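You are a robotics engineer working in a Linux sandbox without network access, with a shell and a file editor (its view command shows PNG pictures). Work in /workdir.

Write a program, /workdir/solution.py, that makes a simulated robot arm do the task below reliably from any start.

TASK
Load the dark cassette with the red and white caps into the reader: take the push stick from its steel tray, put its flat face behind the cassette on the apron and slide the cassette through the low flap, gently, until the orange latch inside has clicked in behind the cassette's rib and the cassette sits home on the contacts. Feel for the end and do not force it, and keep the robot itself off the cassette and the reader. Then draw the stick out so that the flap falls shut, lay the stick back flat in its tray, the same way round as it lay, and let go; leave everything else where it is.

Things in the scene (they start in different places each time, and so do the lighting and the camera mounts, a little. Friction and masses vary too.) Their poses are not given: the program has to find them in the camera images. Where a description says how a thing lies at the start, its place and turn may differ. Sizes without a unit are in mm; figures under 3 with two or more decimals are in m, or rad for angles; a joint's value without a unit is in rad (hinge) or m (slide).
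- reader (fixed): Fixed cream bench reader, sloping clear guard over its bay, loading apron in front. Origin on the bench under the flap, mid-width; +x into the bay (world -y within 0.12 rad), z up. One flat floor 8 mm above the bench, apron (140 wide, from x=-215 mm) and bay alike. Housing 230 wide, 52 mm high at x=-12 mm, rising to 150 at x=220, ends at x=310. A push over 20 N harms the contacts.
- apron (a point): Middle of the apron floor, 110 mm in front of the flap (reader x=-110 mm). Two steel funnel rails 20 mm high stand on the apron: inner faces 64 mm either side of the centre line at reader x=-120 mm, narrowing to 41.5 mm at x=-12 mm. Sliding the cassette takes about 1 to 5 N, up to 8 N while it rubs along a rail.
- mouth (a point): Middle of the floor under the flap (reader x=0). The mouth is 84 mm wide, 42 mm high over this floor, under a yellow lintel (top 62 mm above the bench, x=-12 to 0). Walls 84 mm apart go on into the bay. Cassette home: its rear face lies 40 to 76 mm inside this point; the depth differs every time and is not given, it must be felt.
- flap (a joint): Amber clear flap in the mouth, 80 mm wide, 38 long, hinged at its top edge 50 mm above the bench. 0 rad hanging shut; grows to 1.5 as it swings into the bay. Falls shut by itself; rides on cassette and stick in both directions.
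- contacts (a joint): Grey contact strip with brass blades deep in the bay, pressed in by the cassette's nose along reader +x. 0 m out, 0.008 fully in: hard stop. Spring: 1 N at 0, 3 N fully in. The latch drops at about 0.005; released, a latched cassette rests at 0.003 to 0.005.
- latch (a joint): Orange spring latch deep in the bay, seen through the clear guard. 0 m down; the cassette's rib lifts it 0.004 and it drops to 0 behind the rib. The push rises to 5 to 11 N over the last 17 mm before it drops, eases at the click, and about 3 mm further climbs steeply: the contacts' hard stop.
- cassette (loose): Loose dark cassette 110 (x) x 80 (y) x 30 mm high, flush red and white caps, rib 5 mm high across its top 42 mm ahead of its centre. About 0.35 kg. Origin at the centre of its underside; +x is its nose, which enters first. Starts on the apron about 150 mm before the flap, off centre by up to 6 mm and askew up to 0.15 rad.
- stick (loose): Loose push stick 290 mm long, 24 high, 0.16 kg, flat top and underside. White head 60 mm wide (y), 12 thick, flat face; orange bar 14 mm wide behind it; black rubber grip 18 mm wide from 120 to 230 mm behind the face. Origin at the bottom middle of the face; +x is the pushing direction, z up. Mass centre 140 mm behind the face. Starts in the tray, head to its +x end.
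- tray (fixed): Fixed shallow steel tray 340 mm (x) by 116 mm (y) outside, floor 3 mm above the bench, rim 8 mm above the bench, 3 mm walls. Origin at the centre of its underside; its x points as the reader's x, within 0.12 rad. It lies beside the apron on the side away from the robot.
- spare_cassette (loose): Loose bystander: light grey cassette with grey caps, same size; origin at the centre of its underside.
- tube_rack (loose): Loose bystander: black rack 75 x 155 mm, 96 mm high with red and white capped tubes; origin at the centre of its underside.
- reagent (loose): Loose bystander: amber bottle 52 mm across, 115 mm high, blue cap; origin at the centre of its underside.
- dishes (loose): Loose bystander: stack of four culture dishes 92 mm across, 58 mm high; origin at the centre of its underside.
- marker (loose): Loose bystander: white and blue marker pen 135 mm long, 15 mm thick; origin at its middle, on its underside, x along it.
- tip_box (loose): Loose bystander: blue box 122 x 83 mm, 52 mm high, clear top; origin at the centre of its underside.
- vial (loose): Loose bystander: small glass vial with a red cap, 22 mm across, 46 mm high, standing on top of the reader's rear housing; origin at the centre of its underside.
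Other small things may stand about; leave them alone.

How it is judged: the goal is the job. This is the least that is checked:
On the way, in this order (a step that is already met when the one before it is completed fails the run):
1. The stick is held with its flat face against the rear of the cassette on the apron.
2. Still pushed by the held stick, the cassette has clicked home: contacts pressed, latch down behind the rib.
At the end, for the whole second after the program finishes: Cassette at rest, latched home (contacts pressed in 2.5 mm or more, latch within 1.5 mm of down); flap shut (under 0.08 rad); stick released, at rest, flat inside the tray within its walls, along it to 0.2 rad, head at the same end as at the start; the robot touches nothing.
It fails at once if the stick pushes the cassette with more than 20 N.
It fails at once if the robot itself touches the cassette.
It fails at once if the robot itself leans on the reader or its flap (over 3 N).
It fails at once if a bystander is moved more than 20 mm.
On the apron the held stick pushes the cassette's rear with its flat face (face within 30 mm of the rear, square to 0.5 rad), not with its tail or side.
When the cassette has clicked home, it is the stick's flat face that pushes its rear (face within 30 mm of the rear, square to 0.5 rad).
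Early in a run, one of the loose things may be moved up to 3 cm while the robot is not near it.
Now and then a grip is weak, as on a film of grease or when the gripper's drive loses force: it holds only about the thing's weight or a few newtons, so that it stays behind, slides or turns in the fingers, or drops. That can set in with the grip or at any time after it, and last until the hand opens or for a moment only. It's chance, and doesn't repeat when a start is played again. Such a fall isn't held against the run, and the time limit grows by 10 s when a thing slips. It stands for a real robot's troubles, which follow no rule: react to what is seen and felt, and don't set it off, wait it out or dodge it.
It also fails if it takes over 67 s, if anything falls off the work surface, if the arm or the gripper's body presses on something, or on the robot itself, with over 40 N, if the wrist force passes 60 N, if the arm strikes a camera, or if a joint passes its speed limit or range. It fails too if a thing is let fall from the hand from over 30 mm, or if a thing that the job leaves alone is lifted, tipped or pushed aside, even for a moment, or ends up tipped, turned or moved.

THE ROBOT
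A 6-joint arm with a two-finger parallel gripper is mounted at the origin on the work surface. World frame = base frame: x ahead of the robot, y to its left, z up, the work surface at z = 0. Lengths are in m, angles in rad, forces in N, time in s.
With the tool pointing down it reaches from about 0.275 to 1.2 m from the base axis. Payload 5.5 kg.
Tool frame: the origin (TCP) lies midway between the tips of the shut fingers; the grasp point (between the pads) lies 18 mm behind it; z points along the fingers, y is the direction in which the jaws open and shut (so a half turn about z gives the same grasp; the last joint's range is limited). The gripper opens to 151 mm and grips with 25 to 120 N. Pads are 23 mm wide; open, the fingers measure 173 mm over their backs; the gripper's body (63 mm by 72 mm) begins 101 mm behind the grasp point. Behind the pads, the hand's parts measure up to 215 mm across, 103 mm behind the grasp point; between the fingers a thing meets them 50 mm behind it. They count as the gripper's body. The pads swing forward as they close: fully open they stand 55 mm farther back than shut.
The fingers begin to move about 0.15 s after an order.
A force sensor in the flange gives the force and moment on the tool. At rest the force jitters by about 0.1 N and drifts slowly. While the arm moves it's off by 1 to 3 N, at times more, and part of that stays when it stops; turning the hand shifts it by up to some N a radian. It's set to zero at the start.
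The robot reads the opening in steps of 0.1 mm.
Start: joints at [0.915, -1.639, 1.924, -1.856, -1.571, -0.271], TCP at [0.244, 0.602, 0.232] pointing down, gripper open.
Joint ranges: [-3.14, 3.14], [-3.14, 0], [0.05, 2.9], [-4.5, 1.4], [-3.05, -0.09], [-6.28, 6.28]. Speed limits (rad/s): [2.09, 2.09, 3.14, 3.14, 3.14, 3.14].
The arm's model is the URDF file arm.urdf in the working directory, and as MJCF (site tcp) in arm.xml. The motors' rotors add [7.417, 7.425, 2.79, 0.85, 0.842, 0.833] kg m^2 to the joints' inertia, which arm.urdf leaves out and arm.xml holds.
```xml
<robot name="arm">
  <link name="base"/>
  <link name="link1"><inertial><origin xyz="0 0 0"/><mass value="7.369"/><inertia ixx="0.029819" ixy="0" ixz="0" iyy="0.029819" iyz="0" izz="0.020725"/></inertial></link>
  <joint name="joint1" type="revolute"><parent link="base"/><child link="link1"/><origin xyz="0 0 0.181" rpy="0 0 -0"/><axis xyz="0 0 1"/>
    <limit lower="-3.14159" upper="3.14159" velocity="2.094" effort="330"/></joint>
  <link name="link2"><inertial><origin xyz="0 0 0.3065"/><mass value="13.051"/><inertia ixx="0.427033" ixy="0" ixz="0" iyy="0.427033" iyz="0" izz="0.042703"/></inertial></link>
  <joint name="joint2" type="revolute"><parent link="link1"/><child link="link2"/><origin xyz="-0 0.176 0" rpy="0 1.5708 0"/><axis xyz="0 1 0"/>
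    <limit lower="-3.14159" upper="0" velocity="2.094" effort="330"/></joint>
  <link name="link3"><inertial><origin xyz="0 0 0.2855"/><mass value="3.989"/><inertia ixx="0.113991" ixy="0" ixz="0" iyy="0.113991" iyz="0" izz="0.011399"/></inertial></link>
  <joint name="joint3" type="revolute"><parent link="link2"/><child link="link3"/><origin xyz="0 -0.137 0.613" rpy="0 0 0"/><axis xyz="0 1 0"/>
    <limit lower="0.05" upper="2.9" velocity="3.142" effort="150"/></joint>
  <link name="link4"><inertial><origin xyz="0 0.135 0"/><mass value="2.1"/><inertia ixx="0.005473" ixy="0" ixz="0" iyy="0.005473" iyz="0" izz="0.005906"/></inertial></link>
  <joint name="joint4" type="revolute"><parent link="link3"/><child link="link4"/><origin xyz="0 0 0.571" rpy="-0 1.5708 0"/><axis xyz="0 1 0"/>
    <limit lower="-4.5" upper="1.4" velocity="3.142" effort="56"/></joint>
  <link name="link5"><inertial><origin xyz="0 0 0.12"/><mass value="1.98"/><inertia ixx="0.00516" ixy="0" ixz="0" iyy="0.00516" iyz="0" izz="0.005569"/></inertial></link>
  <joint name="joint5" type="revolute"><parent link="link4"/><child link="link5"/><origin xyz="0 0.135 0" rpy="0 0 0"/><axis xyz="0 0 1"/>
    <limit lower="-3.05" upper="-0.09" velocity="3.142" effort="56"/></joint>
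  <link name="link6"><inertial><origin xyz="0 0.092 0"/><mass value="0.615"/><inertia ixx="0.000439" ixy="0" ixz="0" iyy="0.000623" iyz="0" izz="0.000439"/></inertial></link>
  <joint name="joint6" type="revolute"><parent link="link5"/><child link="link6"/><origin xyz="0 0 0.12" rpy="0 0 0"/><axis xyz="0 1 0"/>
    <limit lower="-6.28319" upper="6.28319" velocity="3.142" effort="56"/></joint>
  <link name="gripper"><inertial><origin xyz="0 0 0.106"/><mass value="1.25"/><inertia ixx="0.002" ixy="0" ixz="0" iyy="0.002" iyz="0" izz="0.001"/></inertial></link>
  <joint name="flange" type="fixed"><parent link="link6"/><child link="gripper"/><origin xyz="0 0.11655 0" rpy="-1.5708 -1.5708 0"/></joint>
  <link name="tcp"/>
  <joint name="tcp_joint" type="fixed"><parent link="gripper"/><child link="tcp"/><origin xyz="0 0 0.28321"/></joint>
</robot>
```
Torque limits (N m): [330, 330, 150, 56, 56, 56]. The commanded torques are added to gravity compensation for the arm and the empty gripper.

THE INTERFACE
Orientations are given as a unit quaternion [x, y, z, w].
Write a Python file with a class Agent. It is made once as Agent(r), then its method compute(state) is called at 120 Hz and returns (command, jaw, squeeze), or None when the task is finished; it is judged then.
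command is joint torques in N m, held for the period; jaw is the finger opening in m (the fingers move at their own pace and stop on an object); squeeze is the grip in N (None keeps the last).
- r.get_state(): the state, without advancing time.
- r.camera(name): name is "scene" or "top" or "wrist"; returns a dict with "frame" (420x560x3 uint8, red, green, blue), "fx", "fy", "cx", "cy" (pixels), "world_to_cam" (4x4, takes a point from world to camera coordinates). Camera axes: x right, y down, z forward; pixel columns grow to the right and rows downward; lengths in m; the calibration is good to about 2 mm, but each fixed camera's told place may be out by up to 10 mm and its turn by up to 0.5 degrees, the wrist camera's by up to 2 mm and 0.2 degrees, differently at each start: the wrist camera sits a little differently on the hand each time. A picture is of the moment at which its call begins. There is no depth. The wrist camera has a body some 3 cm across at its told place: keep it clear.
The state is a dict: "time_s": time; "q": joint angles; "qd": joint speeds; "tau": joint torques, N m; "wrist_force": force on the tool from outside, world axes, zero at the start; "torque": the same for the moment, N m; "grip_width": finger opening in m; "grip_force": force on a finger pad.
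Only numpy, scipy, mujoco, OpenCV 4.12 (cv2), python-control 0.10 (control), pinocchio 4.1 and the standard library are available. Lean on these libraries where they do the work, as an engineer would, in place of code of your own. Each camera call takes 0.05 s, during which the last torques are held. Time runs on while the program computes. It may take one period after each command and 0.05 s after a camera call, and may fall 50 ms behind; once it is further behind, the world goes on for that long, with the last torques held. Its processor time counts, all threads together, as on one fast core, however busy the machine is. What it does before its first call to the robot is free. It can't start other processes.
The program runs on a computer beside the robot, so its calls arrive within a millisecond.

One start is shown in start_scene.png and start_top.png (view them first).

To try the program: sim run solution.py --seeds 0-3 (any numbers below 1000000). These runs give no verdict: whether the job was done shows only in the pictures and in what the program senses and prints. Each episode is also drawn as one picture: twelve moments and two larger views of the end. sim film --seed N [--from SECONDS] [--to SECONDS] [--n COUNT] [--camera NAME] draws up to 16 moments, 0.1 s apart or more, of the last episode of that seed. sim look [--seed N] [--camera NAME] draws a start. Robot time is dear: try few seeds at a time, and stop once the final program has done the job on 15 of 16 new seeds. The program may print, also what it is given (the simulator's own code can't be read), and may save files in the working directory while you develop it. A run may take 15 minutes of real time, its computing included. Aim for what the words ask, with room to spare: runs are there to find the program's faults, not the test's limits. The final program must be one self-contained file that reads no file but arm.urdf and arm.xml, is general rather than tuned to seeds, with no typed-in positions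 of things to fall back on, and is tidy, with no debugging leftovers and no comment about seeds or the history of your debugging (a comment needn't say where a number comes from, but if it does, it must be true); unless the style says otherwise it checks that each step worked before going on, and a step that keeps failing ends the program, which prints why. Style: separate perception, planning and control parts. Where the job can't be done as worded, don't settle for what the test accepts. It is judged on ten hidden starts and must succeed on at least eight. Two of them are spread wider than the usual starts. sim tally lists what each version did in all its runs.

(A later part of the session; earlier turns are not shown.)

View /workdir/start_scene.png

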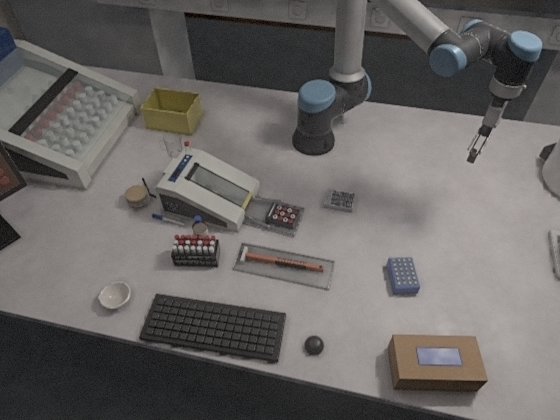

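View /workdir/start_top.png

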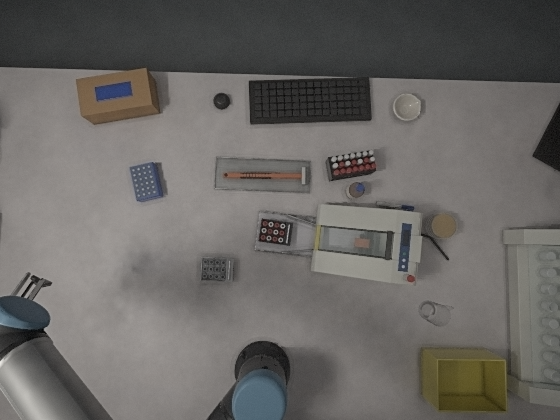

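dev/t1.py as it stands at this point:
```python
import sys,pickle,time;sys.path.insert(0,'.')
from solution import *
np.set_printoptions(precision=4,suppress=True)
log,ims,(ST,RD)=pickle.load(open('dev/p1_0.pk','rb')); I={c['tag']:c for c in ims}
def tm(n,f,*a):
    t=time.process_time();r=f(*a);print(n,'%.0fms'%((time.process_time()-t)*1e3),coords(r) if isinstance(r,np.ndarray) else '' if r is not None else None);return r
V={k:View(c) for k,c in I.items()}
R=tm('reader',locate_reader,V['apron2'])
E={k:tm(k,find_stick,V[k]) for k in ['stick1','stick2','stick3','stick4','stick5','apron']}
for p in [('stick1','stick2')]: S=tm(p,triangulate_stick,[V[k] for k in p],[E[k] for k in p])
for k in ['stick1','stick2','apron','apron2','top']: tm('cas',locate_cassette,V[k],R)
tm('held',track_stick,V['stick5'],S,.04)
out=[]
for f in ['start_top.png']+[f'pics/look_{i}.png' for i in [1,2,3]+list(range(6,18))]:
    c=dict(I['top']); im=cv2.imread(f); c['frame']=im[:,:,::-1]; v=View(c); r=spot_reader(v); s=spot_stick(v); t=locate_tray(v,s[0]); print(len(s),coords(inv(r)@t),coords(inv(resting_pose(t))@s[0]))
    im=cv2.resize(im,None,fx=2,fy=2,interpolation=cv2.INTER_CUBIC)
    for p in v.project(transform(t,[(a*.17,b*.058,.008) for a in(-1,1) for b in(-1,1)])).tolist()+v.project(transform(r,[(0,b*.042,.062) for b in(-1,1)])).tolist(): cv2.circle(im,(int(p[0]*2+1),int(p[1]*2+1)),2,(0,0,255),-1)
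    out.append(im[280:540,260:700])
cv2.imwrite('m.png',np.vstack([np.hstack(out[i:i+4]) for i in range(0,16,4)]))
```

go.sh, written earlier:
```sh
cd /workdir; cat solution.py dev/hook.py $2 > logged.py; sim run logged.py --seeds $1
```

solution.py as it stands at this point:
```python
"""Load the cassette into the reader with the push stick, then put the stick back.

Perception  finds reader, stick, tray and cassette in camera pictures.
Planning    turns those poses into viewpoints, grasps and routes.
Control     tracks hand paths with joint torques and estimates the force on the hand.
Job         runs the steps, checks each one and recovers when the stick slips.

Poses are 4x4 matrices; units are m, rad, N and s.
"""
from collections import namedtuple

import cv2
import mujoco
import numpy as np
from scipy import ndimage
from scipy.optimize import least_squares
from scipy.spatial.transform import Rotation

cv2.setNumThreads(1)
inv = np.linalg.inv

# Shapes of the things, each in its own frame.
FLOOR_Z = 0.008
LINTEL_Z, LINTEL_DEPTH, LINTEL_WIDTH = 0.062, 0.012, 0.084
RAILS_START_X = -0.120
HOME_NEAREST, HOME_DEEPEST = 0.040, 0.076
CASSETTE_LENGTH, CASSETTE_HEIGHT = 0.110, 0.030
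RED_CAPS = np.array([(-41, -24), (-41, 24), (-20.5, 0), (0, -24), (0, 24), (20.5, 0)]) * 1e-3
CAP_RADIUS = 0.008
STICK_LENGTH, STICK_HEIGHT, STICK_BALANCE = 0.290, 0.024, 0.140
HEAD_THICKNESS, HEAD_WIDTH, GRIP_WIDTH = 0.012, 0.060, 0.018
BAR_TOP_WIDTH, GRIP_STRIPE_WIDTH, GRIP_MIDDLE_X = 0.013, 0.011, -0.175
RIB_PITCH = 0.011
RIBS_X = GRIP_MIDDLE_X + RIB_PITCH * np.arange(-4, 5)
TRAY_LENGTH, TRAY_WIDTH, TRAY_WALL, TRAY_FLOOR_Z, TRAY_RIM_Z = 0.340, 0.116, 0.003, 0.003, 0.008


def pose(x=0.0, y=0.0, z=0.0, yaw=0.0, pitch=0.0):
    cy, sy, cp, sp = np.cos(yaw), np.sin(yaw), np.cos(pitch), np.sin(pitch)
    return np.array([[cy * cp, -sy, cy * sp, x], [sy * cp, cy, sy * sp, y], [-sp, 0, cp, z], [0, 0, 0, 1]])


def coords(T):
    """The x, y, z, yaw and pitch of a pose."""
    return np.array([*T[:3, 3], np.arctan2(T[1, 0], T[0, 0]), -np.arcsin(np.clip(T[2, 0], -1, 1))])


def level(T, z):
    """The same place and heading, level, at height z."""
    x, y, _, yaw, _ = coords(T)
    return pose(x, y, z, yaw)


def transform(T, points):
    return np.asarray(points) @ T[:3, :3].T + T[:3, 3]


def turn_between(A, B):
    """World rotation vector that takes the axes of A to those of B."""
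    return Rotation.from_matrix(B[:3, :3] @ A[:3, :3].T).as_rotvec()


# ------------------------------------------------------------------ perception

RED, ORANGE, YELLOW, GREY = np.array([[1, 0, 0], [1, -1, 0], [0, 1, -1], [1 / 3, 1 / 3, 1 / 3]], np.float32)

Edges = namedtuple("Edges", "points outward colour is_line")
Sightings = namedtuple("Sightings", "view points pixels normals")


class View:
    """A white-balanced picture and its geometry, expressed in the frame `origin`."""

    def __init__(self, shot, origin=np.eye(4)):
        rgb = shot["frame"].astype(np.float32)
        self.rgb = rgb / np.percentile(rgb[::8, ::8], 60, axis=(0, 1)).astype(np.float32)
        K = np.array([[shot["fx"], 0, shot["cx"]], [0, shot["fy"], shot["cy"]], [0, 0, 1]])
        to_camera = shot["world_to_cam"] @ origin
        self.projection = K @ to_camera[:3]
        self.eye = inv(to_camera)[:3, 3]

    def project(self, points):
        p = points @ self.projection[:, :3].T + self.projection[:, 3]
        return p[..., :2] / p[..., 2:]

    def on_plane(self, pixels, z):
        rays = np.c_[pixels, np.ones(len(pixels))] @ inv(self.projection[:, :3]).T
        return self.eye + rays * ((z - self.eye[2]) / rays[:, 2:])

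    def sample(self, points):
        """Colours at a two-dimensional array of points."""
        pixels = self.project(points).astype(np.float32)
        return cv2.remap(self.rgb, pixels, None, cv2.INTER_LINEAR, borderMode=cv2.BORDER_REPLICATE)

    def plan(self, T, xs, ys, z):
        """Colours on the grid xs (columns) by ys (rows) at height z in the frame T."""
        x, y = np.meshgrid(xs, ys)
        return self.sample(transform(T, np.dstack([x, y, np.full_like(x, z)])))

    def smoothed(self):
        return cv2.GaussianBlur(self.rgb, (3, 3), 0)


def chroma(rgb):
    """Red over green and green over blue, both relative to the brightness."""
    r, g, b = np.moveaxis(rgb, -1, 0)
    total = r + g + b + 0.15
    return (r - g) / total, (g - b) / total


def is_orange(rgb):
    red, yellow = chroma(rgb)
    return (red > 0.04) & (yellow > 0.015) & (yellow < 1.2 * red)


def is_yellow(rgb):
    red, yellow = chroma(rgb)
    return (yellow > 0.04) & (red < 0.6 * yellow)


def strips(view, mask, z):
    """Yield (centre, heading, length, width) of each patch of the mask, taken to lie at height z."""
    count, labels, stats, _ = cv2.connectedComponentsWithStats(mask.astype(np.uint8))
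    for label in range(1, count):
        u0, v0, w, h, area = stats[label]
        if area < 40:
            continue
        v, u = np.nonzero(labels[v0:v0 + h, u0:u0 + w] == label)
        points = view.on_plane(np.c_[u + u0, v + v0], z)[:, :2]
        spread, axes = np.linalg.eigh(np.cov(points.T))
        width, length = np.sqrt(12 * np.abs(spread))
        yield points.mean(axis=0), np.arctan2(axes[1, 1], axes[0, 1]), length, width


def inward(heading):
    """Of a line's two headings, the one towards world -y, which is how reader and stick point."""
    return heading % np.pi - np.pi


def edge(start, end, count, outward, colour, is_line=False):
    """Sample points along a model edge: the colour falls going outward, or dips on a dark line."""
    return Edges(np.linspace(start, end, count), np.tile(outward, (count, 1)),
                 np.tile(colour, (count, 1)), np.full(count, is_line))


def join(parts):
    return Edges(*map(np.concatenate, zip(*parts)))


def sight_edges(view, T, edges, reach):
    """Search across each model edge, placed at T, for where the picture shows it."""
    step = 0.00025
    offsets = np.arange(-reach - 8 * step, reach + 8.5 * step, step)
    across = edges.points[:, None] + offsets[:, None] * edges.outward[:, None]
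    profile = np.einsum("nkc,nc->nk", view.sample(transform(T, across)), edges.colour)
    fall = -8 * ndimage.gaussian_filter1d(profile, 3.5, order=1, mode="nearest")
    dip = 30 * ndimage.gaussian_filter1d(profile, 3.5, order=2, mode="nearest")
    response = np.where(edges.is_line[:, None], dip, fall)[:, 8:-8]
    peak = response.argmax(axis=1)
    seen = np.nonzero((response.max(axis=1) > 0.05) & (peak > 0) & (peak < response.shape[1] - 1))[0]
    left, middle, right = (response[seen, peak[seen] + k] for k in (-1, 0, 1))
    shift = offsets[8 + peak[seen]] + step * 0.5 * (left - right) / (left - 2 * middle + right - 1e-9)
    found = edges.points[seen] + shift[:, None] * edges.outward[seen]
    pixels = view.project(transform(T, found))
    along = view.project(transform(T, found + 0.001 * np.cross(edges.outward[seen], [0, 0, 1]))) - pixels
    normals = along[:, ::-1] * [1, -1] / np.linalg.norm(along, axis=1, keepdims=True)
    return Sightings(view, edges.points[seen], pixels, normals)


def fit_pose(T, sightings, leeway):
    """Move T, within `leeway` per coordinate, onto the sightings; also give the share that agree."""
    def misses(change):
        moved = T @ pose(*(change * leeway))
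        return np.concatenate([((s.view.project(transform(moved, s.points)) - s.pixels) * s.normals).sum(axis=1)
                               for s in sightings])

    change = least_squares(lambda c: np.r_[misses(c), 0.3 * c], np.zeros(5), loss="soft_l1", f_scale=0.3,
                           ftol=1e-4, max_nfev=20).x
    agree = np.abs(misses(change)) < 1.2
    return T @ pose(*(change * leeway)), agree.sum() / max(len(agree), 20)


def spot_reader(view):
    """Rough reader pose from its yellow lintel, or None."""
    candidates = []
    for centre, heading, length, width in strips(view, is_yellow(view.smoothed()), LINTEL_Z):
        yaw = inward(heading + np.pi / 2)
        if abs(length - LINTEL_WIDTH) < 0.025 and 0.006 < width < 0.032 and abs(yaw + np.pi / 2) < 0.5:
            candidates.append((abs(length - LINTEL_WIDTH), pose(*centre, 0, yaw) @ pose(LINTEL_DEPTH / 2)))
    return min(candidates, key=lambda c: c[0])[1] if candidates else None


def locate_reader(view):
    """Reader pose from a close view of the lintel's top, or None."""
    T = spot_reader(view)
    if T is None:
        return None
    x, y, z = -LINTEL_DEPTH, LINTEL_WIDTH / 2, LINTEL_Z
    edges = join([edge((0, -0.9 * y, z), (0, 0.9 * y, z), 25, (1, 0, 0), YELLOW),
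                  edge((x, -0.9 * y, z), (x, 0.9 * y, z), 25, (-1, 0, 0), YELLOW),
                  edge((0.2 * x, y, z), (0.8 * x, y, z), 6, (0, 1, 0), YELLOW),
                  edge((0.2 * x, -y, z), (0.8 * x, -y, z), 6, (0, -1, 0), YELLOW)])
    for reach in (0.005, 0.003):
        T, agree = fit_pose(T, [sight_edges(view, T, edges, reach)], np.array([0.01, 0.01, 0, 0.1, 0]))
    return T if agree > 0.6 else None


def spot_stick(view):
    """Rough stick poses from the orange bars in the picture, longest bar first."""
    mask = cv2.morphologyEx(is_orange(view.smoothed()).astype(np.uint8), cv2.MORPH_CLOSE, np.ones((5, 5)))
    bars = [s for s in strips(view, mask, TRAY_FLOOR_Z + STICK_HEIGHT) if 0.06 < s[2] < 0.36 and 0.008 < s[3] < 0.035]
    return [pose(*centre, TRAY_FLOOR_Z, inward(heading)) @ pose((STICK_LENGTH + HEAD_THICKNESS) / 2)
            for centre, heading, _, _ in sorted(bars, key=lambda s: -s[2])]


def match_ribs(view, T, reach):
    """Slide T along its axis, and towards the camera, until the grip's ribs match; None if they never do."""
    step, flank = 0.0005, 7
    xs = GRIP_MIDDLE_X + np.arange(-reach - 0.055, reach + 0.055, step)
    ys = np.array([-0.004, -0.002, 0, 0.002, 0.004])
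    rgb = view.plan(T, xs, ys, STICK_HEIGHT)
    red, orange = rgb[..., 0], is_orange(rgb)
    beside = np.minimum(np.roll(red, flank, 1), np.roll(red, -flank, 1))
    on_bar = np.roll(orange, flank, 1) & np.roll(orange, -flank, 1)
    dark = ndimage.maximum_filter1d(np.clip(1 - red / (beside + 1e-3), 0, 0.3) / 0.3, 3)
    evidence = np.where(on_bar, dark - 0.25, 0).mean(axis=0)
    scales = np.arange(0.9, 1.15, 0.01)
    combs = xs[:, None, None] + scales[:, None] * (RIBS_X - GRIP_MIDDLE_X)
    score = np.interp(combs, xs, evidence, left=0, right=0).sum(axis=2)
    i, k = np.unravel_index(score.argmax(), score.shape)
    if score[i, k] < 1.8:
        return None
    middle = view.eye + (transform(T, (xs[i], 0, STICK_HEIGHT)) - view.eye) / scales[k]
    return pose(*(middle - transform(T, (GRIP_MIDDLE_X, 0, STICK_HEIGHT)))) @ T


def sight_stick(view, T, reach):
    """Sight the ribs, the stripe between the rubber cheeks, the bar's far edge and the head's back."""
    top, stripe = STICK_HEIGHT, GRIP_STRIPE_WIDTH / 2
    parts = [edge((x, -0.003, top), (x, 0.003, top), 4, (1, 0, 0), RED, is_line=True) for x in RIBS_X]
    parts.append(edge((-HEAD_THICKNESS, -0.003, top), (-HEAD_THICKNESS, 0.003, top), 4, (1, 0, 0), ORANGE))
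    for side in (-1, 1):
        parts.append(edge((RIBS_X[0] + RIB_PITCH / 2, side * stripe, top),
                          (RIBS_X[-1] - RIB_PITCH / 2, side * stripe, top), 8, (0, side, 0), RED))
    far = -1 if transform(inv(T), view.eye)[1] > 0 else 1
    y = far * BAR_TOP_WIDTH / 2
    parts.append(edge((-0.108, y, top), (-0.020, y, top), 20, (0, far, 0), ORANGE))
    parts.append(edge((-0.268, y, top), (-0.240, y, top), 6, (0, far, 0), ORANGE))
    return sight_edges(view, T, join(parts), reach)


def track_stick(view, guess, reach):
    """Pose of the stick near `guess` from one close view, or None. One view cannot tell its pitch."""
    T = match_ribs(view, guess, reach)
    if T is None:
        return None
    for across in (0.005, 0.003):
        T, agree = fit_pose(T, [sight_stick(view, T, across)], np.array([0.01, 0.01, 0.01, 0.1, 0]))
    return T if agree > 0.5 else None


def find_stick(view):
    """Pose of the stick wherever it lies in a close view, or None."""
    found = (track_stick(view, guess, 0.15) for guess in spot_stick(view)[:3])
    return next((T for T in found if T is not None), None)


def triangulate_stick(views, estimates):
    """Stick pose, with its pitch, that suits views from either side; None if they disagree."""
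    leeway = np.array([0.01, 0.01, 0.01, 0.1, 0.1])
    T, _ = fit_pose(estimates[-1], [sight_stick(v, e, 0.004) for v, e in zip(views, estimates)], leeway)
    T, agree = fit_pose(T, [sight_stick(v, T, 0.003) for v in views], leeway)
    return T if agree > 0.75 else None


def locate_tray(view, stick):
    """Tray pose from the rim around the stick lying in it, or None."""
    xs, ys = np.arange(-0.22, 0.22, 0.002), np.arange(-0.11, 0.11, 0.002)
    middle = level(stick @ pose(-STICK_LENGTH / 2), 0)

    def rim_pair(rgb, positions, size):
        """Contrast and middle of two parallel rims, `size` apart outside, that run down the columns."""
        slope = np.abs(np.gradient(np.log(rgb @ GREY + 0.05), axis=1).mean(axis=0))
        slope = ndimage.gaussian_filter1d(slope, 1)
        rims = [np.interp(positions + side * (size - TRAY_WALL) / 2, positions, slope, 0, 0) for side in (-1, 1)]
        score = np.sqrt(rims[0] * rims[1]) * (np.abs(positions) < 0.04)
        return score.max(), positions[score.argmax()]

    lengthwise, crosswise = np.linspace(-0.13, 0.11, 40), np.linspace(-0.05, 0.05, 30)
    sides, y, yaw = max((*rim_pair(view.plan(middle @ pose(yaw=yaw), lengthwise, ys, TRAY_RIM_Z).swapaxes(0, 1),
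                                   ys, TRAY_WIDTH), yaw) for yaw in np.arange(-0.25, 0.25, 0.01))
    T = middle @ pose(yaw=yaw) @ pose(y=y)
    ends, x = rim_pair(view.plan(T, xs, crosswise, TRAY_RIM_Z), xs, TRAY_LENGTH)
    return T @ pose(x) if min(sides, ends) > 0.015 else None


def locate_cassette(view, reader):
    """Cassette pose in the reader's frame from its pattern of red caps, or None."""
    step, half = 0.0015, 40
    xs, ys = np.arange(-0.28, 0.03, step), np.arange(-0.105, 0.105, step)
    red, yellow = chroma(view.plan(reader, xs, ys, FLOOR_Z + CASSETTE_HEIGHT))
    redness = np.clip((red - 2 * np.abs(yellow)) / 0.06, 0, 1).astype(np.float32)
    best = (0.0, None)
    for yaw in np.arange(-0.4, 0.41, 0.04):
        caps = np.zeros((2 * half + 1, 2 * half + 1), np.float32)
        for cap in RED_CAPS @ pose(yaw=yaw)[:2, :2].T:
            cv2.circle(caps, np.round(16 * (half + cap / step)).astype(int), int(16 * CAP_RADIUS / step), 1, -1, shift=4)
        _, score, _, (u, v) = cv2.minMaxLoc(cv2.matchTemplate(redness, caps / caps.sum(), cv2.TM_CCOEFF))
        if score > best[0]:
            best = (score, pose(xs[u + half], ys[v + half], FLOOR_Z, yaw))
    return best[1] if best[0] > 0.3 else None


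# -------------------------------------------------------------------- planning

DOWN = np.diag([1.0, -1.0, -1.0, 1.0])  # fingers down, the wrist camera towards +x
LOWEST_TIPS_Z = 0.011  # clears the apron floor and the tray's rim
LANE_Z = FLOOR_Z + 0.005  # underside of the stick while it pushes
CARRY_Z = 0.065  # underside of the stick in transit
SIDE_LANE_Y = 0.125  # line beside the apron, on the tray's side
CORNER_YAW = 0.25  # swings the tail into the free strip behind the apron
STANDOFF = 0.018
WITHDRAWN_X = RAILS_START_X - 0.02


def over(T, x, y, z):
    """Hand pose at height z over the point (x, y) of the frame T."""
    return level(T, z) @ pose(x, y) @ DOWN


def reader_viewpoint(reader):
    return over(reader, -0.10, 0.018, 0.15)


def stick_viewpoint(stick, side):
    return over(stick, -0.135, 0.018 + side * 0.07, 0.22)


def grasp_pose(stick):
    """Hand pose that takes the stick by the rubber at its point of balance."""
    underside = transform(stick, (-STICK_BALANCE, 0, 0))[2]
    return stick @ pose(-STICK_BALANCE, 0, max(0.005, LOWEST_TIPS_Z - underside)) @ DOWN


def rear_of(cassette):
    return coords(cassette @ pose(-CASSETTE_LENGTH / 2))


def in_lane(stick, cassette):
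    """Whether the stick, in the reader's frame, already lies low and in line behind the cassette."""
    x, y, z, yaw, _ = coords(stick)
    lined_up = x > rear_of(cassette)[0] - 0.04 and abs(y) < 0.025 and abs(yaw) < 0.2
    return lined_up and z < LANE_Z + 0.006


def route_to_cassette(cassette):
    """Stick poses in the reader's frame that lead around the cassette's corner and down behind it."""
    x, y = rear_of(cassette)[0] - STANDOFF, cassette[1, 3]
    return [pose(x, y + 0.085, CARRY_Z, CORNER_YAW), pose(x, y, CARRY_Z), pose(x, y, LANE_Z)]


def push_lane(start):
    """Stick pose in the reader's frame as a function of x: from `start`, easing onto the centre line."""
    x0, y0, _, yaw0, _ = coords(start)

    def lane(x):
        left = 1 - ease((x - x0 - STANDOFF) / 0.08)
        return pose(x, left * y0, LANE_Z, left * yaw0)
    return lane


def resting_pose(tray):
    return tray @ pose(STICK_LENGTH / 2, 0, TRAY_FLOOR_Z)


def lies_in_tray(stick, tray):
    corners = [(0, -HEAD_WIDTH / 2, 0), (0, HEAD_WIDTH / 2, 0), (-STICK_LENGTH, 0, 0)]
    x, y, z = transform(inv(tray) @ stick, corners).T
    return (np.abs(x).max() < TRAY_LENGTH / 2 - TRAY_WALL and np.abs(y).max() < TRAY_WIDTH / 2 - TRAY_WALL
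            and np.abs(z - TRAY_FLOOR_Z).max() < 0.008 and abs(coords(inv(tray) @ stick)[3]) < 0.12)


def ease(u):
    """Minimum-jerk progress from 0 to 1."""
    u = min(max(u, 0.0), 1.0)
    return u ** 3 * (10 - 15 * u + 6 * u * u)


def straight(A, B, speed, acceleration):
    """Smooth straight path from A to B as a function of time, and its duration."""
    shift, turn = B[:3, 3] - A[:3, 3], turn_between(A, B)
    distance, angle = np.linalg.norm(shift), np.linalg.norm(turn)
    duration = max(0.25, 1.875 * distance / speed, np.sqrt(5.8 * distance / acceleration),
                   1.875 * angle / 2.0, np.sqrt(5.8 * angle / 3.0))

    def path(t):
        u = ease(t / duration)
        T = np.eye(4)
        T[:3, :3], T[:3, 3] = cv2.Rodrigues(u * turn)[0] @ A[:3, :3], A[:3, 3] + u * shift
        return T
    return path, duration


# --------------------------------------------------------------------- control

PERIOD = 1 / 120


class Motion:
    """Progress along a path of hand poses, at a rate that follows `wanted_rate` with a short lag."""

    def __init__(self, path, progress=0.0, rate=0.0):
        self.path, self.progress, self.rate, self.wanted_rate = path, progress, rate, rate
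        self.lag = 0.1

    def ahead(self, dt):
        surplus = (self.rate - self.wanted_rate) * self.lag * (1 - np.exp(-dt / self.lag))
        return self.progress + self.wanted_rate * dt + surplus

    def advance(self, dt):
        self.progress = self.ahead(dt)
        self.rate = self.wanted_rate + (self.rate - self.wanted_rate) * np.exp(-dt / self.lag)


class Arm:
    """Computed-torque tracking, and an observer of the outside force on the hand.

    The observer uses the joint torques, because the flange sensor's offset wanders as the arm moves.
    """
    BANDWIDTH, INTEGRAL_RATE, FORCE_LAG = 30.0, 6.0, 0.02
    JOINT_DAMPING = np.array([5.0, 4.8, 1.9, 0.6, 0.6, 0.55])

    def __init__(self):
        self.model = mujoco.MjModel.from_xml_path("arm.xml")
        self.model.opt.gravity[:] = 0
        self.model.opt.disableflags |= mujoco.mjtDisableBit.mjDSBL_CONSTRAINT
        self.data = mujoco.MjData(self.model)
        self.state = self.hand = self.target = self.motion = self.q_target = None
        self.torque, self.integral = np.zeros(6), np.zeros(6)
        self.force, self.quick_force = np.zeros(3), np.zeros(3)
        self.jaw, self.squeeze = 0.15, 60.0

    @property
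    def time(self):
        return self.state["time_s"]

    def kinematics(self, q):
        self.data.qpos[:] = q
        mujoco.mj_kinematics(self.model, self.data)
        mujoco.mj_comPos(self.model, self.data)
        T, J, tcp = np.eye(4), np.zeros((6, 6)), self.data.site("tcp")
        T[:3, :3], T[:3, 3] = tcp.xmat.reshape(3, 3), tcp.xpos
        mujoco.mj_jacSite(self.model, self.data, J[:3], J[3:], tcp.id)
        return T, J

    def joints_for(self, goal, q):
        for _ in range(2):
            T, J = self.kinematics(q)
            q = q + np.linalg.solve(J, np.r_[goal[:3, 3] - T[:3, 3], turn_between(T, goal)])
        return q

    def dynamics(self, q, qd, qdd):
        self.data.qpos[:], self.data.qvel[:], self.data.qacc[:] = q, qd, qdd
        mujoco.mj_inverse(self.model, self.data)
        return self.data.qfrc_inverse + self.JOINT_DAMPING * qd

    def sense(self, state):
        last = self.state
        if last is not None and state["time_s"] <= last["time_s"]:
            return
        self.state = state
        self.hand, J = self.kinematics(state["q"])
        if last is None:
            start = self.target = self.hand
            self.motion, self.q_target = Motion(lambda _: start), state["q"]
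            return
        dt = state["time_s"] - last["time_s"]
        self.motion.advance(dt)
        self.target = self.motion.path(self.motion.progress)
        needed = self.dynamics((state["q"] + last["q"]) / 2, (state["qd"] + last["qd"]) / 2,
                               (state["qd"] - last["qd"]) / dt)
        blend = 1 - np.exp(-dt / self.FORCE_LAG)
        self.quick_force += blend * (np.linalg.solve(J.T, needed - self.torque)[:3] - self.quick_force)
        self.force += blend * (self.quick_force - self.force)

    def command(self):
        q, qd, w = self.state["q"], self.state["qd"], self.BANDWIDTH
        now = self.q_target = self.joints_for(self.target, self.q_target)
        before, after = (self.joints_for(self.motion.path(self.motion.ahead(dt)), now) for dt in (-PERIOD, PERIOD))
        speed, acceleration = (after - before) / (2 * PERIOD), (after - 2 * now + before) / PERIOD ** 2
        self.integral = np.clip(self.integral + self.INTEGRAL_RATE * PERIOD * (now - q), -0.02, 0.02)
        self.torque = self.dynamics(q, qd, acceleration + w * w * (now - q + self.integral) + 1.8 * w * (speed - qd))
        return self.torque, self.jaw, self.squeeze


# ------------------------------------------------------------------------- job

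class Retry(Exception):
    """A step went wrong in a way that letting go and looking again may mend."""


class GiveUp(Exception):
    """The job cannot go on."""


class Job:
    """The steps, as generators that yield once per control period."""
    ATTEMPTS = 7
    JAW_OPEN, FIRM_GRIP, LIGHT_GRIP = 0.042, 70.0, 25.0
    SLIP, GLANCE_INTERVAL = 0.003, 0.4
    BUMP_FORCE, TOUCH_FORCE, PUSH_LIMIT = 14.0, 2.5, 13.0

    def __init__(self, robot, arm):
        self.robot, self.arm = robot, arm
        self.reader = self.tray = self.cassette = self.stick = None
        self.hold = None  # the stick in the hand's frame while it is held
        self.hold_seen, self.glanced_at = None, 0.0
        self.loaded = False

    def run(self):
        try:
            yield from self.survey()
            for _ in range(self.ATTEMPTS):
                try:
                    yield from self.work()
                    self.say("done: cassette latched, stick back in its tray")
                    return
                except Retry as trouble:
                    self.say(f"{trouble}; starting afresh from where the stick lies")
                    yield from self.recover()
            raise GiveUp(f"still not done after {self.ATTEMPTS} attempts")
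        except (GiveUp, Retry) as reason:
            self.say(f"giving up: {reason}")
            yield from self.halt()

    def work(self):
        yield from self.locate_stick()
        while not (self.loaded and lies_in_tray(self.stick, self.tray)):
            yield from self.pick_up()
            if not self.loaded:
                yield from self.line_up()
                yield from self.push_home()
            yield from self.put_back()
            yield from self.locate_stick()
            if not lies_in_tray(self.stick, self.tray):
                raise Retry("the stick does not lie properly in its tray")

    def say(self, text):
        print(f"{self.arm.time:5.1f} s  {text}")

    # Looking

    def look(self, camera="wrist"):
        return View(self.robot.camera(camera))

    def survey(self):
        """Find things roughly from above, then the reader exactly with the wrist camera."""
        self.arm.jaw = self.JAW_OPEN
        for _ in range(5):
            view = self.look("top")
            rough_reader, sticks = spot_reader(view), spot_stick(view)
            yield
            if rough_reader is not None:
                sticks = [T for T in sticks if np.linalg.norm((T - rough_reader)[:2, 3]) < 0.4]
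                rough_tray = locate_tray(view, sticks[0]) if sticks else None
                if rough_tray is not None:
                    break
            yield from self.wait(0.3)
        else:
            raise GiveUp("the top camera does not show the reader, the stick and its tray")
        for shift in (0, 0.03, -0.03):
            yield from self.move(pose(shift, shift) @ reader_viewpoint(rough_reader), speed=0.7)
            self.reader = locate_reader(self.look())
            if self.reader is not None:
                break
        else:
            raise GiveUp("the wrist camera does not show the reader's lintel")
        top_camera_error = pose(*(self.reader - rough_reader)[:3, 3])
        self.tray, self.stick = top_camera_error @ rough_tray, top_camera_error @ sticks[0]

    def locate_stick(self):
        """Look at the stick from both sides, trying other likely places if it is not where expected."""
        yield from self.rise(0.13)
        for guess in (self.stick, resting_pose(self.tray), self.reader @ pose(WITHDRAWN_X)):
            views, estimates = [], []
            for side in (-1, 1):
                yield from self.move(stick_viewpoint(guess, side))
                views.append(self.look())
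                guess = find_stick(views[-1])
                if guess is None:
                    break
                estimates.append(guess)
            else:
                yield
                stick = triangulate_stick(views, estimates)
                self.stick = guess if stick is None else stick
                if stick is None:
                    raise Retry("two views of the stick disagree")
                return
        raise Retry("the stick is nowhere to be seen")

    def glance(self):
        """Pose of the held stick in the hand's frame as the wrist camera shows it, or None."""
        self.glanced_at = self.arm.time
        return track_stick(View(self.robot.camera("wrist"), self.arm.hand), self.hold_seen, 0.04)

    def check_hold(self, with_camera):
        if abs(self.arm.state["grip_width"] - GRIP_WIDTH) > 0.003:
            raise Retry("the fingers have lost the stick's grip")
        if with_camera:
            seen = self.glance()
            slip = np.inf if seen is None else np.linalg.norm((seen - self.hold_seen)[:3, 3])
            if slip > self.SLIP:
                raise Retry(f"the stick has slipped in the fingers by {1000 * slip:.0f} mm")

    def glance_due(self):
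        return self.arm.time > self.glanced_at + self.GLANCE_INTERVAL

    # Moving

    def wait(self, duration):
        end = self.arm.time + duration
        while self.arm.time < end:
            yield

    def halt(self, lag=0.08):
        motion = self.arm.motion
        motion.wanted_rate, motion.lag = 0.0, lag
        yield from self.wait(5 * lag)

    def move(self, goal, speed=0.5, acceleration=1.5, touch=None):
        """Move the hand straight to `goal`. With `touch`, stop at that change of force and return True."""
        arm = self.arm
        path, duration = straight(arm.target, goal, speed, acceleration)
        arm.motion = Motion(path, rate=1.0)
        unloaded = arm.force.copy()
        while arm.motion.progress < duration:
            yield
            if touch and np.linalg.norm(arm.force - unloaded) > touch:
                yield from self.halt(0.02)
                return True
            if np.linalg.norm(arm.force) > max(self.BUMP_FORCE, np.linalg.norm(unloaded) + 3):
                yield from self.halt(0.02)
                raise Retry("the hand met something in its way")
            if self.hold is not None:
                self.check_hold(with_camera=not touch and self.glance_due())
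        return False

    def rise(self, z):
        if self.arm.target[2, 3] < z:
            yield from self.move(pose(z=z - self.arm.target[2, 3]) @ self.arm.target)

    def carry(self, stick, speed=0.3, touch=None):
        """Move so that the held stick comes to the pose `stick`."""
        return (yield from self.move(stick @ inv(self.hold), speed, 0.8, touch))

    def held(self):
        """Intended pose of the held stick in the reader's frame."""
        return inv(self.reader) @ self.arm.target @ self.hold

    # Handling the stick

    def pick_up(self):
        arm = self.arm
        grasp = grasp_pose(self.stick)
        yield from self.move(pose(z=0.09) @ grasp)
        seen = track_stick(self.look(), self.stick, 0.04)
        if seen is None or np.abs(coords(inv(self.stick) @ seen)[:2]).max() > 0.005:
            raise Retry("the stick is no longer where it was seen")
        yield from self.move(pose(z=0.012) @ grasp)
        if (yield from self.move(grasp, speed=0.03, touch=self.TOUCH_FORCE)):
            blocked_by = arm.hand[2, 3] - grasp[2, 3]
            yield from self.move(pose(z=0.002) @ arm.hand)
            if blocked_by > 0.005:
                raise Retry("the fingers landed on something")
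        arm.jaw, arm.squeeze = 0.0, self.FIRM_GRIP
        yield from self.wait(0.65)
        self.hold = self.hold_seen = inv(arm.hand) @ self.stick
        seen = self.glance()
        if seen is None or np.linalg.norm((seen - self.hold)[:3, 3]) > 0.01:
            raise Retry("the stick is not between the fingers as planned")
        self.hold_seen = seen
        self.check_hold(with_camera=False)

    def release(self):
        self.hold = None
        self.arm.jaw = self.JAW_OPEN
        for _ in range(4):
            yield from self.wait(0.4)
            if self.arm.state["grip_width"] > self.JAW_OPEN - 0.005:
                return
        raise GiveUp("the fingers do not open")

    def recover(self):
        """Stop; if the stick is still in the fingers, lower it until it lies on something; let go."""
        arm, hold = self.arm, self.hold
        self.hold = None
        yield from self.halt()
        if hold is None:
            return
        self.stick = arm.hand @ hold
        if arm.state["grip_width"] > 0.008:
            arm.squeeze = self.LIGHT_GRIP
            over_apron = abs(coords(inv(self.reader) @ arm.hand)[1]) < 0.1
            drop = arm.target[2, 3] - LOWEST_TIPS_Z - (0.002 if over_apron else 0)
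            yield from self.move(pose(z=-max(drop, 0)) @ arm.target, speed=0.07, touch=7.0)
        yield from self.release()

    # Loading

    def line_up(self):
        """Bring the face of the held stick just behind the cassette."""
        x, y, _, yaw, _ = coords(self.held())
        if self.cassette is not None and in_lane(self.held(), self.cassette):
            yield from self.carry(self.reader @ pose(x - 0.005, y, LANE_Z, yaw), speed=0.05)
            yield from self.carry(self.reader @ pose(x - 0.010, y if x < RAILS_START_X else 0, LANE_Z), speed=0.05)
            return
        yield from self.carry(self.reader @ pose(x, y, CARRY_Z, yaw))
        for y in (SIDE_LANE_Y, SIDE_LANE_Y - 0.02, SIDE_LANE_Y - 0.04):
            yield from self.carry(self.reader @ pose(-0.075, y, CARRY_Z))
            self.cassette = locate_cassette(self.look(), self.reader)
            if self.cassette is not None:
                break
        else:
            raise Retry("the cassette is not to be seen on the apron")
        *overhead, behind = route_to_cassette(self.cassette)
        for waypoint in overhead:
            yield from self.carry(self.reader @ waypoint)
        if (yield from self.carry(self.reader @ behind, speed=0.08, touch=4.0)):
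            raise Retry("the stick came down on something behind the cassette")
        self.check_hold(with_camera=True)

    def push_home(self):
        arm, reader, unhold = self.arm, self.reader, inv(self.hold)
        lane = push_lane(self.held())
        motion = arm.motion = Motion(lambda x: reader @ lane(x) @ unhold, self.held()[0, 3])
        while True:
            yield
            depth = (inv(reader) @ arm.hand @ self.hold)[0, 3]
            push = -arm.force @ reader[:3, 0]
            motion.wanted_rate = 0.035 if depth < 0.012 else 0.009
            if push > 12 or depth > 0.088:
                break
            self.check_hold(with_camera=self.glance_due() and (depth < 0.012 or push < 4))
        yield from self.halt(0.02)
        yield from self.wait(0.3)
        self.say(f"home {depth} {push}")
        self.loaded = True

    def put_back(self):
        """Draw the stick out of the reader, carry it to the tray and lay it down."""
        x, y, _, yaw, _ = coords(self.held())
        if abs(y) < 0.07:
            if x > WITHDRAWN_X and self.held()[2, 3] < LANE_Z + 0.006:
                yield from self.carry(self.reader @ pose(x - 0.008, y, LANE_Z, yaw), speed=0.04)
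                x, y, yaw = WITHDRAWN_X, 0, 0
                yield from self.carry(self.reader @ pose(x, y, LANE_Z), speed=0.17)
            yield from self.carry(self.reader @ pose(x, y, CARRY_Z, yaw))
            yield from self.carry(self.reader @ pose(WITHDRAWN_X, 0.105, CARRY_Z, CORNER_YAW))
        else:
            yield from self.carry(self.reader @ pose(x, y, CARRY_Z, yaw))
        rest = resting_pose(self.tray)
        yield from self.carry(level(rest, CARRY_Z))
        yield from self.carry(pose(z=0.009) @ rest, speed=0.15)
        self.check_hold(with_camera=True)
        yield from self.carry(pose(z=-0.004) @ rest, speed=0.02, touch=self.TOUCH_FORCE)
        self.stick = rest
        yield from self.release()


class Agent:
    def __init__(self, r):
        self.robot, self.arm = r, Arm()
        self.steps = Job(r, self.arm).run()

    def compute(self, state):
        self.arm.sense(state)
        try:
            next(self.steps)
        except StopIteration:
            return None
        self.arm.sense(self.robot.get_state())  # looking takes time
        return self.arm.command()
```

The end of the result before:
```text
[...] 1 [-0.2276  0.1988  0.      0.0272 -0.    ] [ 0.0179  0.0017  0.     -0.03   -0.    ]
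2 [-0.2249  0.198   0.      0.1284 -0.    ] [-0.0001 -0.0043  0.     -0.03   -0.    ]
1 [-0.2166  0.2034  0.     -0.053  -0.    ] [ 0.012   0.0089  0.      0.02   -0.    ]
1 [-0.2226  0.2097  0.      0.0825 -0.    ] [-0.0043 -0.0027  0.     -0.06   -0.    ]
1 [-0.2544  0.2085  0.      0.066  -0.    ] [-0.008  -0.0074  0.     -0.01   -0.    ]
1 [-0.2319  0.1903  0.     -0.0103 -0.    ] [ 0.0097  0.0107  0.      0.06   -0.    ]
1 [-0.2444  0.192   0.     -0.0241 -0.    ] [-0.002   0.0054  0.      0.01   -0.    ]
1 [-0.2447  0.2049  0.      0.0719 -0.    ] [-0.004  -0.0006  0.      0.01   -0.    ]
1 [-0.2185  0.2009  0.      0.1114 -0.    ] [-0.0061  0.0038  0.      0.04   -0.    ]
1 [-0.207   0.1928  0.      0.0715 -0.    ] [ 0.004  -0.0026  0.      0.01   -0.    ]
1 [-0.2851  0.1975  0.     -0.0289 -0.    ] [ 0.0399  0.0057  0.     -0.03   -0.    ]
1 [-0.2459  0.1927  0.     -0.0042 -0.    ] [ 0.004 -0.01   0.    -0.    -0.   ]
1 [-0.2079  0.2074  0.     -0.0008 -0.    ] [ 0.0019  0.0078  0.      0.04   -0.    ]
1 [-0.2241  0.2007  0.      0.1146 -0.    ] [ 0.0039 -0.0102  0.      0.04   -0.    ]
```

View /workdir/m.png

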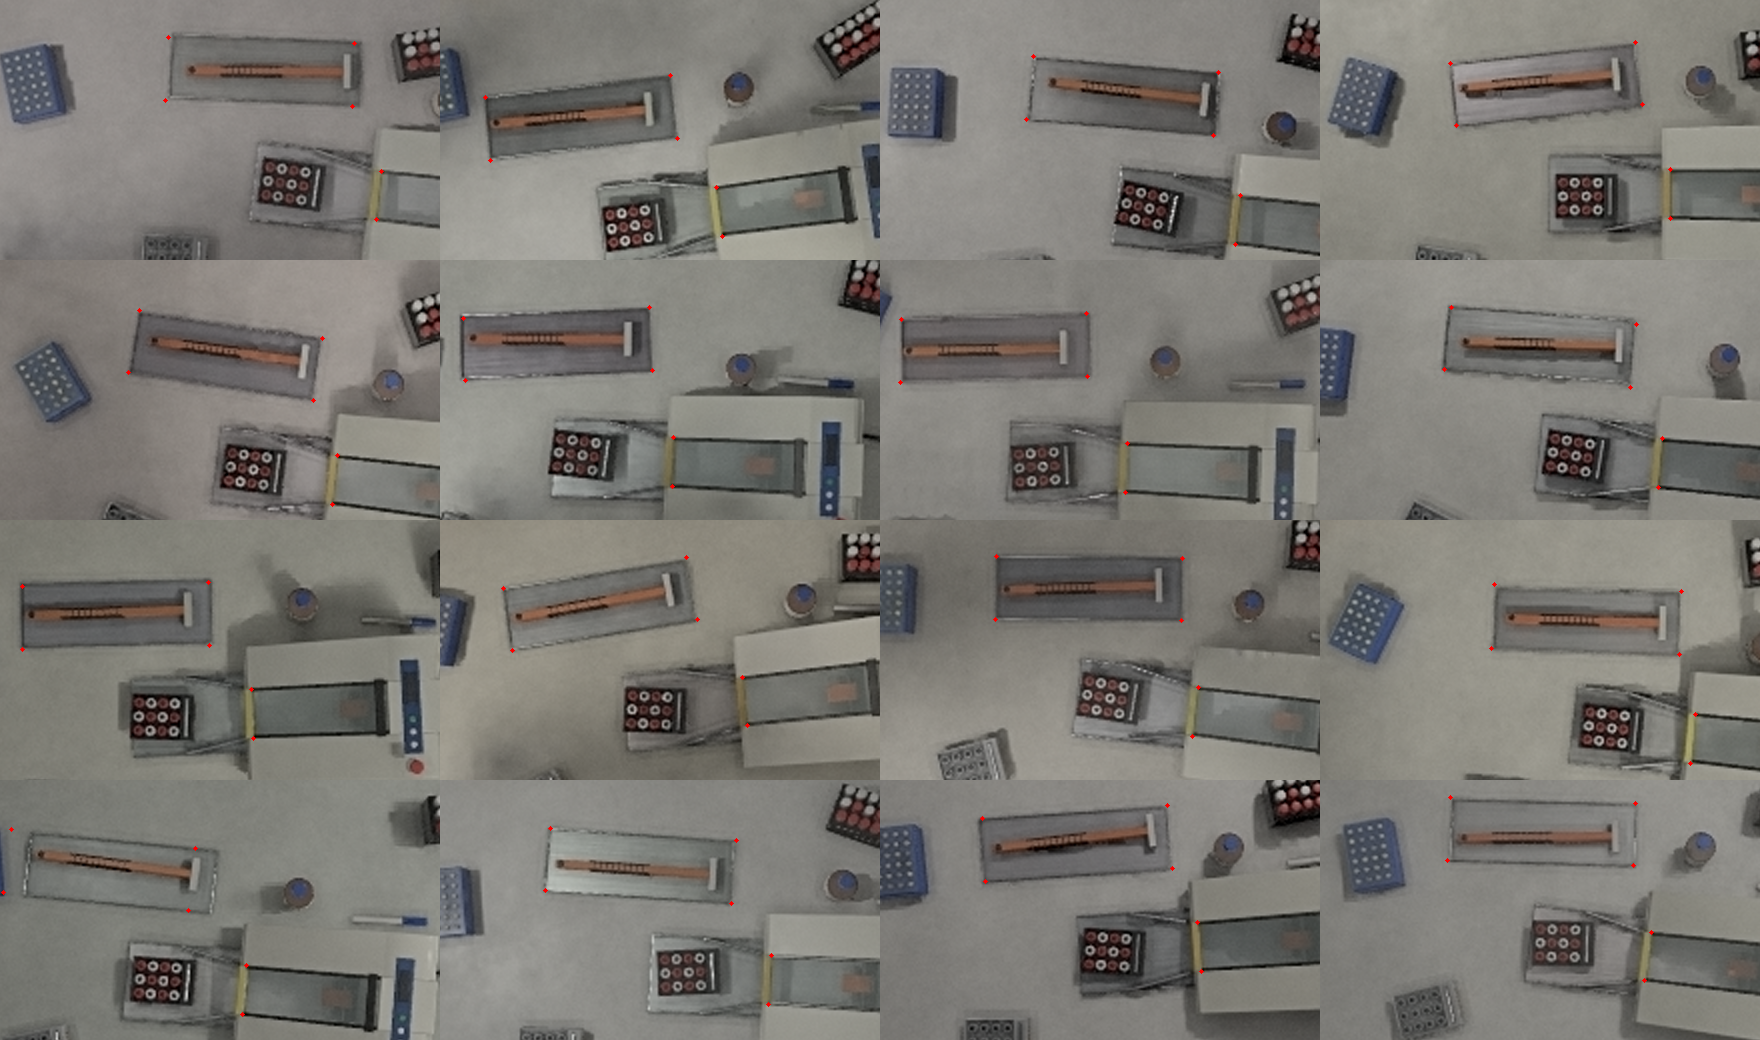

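```bash
cd /workdir; python3 - <<'E'
s=open('solution.py').read()
s=s.replace("(np.abs(positions) < 0.04)","(np.abs(positions) < 0.028)")
s=s.replace("    lengthwise, crosswise = np.linspace(-0.13, 0.11, 40), np.linspace(-0.05, 0.05, 30)\n",
"    lengthwise = np.linspace(-0.13, 0.11, 40)\n    beside_head = np.r_[np.linspace(-0.052, -0.036, 8), np.linspace(0.036, 0.052, 8)]\n")
s=s.replace("view.plan(T, xs, crosswise,","view.plan(T, xs, beside_head,")
open('solution.py','w').write(s)
E
python3 dev/t1.py | tail -16; sh dev/go.sh 1-2
cat > dev/pl.py <<'E'
import sys,pickle,glob,numpy as np,matplotlib.pyplot as plt
fs=sorted(glob.glob('dev/r_*.pk'))[-int(sys.argv[1]):]
f,a=plt.subplots(len(fs),4,figsize=(20,3.6*len(fs)),squeeze=False)
for ax,n in zip(a,fs):
    D=pickle.load(open(n,'rb'));L=D['log'];t=L[:,0];G=D['gl']
    ax[0].plot(t,L[:,6:9]);ax[0].plot(t,L[:,13]/10,'k');ax[0].set_title(n)
    k=np.nanargmax(L[:,1]); m=(L[:,1]>-.23)&(t<=t[k]+.3)&(abs(L[:,2])<.03)&(L[:,3]<.02)
    ax[1].plot(L[m,1]*1e3,L[m,6:9]*[-1,1,1])
    m&=L[:,1]>L[k,1]-.028
    if m.any(): ax[2].plot(L[m,1]*1e3,-L[m,6],'.-');ax[2].plot(L[m,1]*1e3,-L[m,9]+L[m,9][:10].mean()-L[m,6][:10].mean(),lw=.6)
    ax[3].plot(G[:,0],G[:,1:4]*1e3,'.-')
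    for x in ax:x.grid()
plt.tight_layout();plt.savefig('z.png',dpi=90)
E
python3 dev/pl.py 2
```

View /workdir/z.png

```text
1 [-0.2211  0.2006  0.      0.0863 -0.    ] [ 0.006   0.0009  0.      0.02   -0.    ]
1 [-0.2321  0.1972  0.     -0.0011 -0.    ] [-0.01   -0.0009  0.     -0.02   -0.    ]
1 [-0.2276  0.1988  0.      0.0272 -0.    ] [ 0.0179  0.0017  0.     -0.03   -0.    ]
2 [-0.2249  0.198   0.      0.1284 -0.    ] [-0.0001 -0.0043  0.     -0.03   -0.    ]
1 [-0.2166  0.2034  0.     -0.053  -0.    ] [ 0.012   0.0089  0.      0.02   -0.    ]
1 [-0.2226  0.2097  0.      0.0825 -0.    ] [-0.0043 -0.0027  0.     -0.06   -0.    ]
1 [-0.2485  0.2089  0.      0.066  -0.    ] [-0.014  -0.0074  0.     -0.01   -0.    ]
1 [-0.2319  0.1903  0.     -0.0103 -0.    ] [ 0.0097  0.0107  0.      0.06   -0.    ]
1 [-0.2464  0.1921  0.     -0.0241 -0.    ] [-0.      0.0054  0.      0.01   -0.    ]
1 [-0.2466  0.2047  0.      0.0719 -0.    ] [-0.002  -0.0006  0.      0.01   -0.    ]
1 [-0.2185  0.2009  0.      0.1114 -0.    ] [-0.0061  0.0038  0.      0.04   -0.    ]
1 [-0.207   0.1928  0.      0.0715 -0.    ] [ 0.004  -0.0026  0.      0.01   -0.    ]
1 [-0.2452  0.1964  0.     -0.0289 -0.    ] [-0.0001  0.0057  0.     -0.03   -0.    ]
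1 [-0.2439  0.1927  0.     -0.0042 -0.    ] [ 0.002 -0.01   0.    -0.    -0.   ]
1 [-0.2079  0.2074  0.     -0.0008 -0.    ] [ 0.0019  0.0078  0.      0.04   -0.    ]
1 [-0.2241  0.2007  0.      0.1146 -0.    ] [ 0.0039 -0.0102  0.      0.04   -0.    ]
seed 1: stopped at 7.39 s: the force at the wrist passed 60 N (7.39 s)
  peaks (forces smoothed over 0.04 s; joint_speed as a share of its limit): {'wrist_N': 60.2, 'joint_speed': 0.42}
  printed:
      7.0 s  the fingers have lost the stick's grip; starting afresh from where the stick lies
seed 2: stopped at 7.57 s: the force at the wrist passed 60 N (7.57 s)
  peaks (forces smoothed over 0.04 s; joint_speed as a share of its limit): {'wrist_N': 60.04, 'joint_speed': 0.57}
  printed:
      7.1 s  the fingers have lost the stick's grip; starting afresh from where the stick lies
seed 1 drawn, picture: /workdir/pics/film_4_1.png
seed 2 drawn, picture: /workdir/pics/film_4_2.png
2 run
Traceback (most recent call last):
  File "/workdir/dev/pl.py", line 3, in <module>
    f,a=plt.subplots(len(fs),4,figsize=(20,3.6*len(fs)),squeeze=False)
        ~~~~~~~~~~~~^^^^^^^^^^^^^^^^^^^^^^^^^^^^^^^^^^^^^^^^^^^^^^^^^^
ValueError: Number of rows must be a positive integer, not 0
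```

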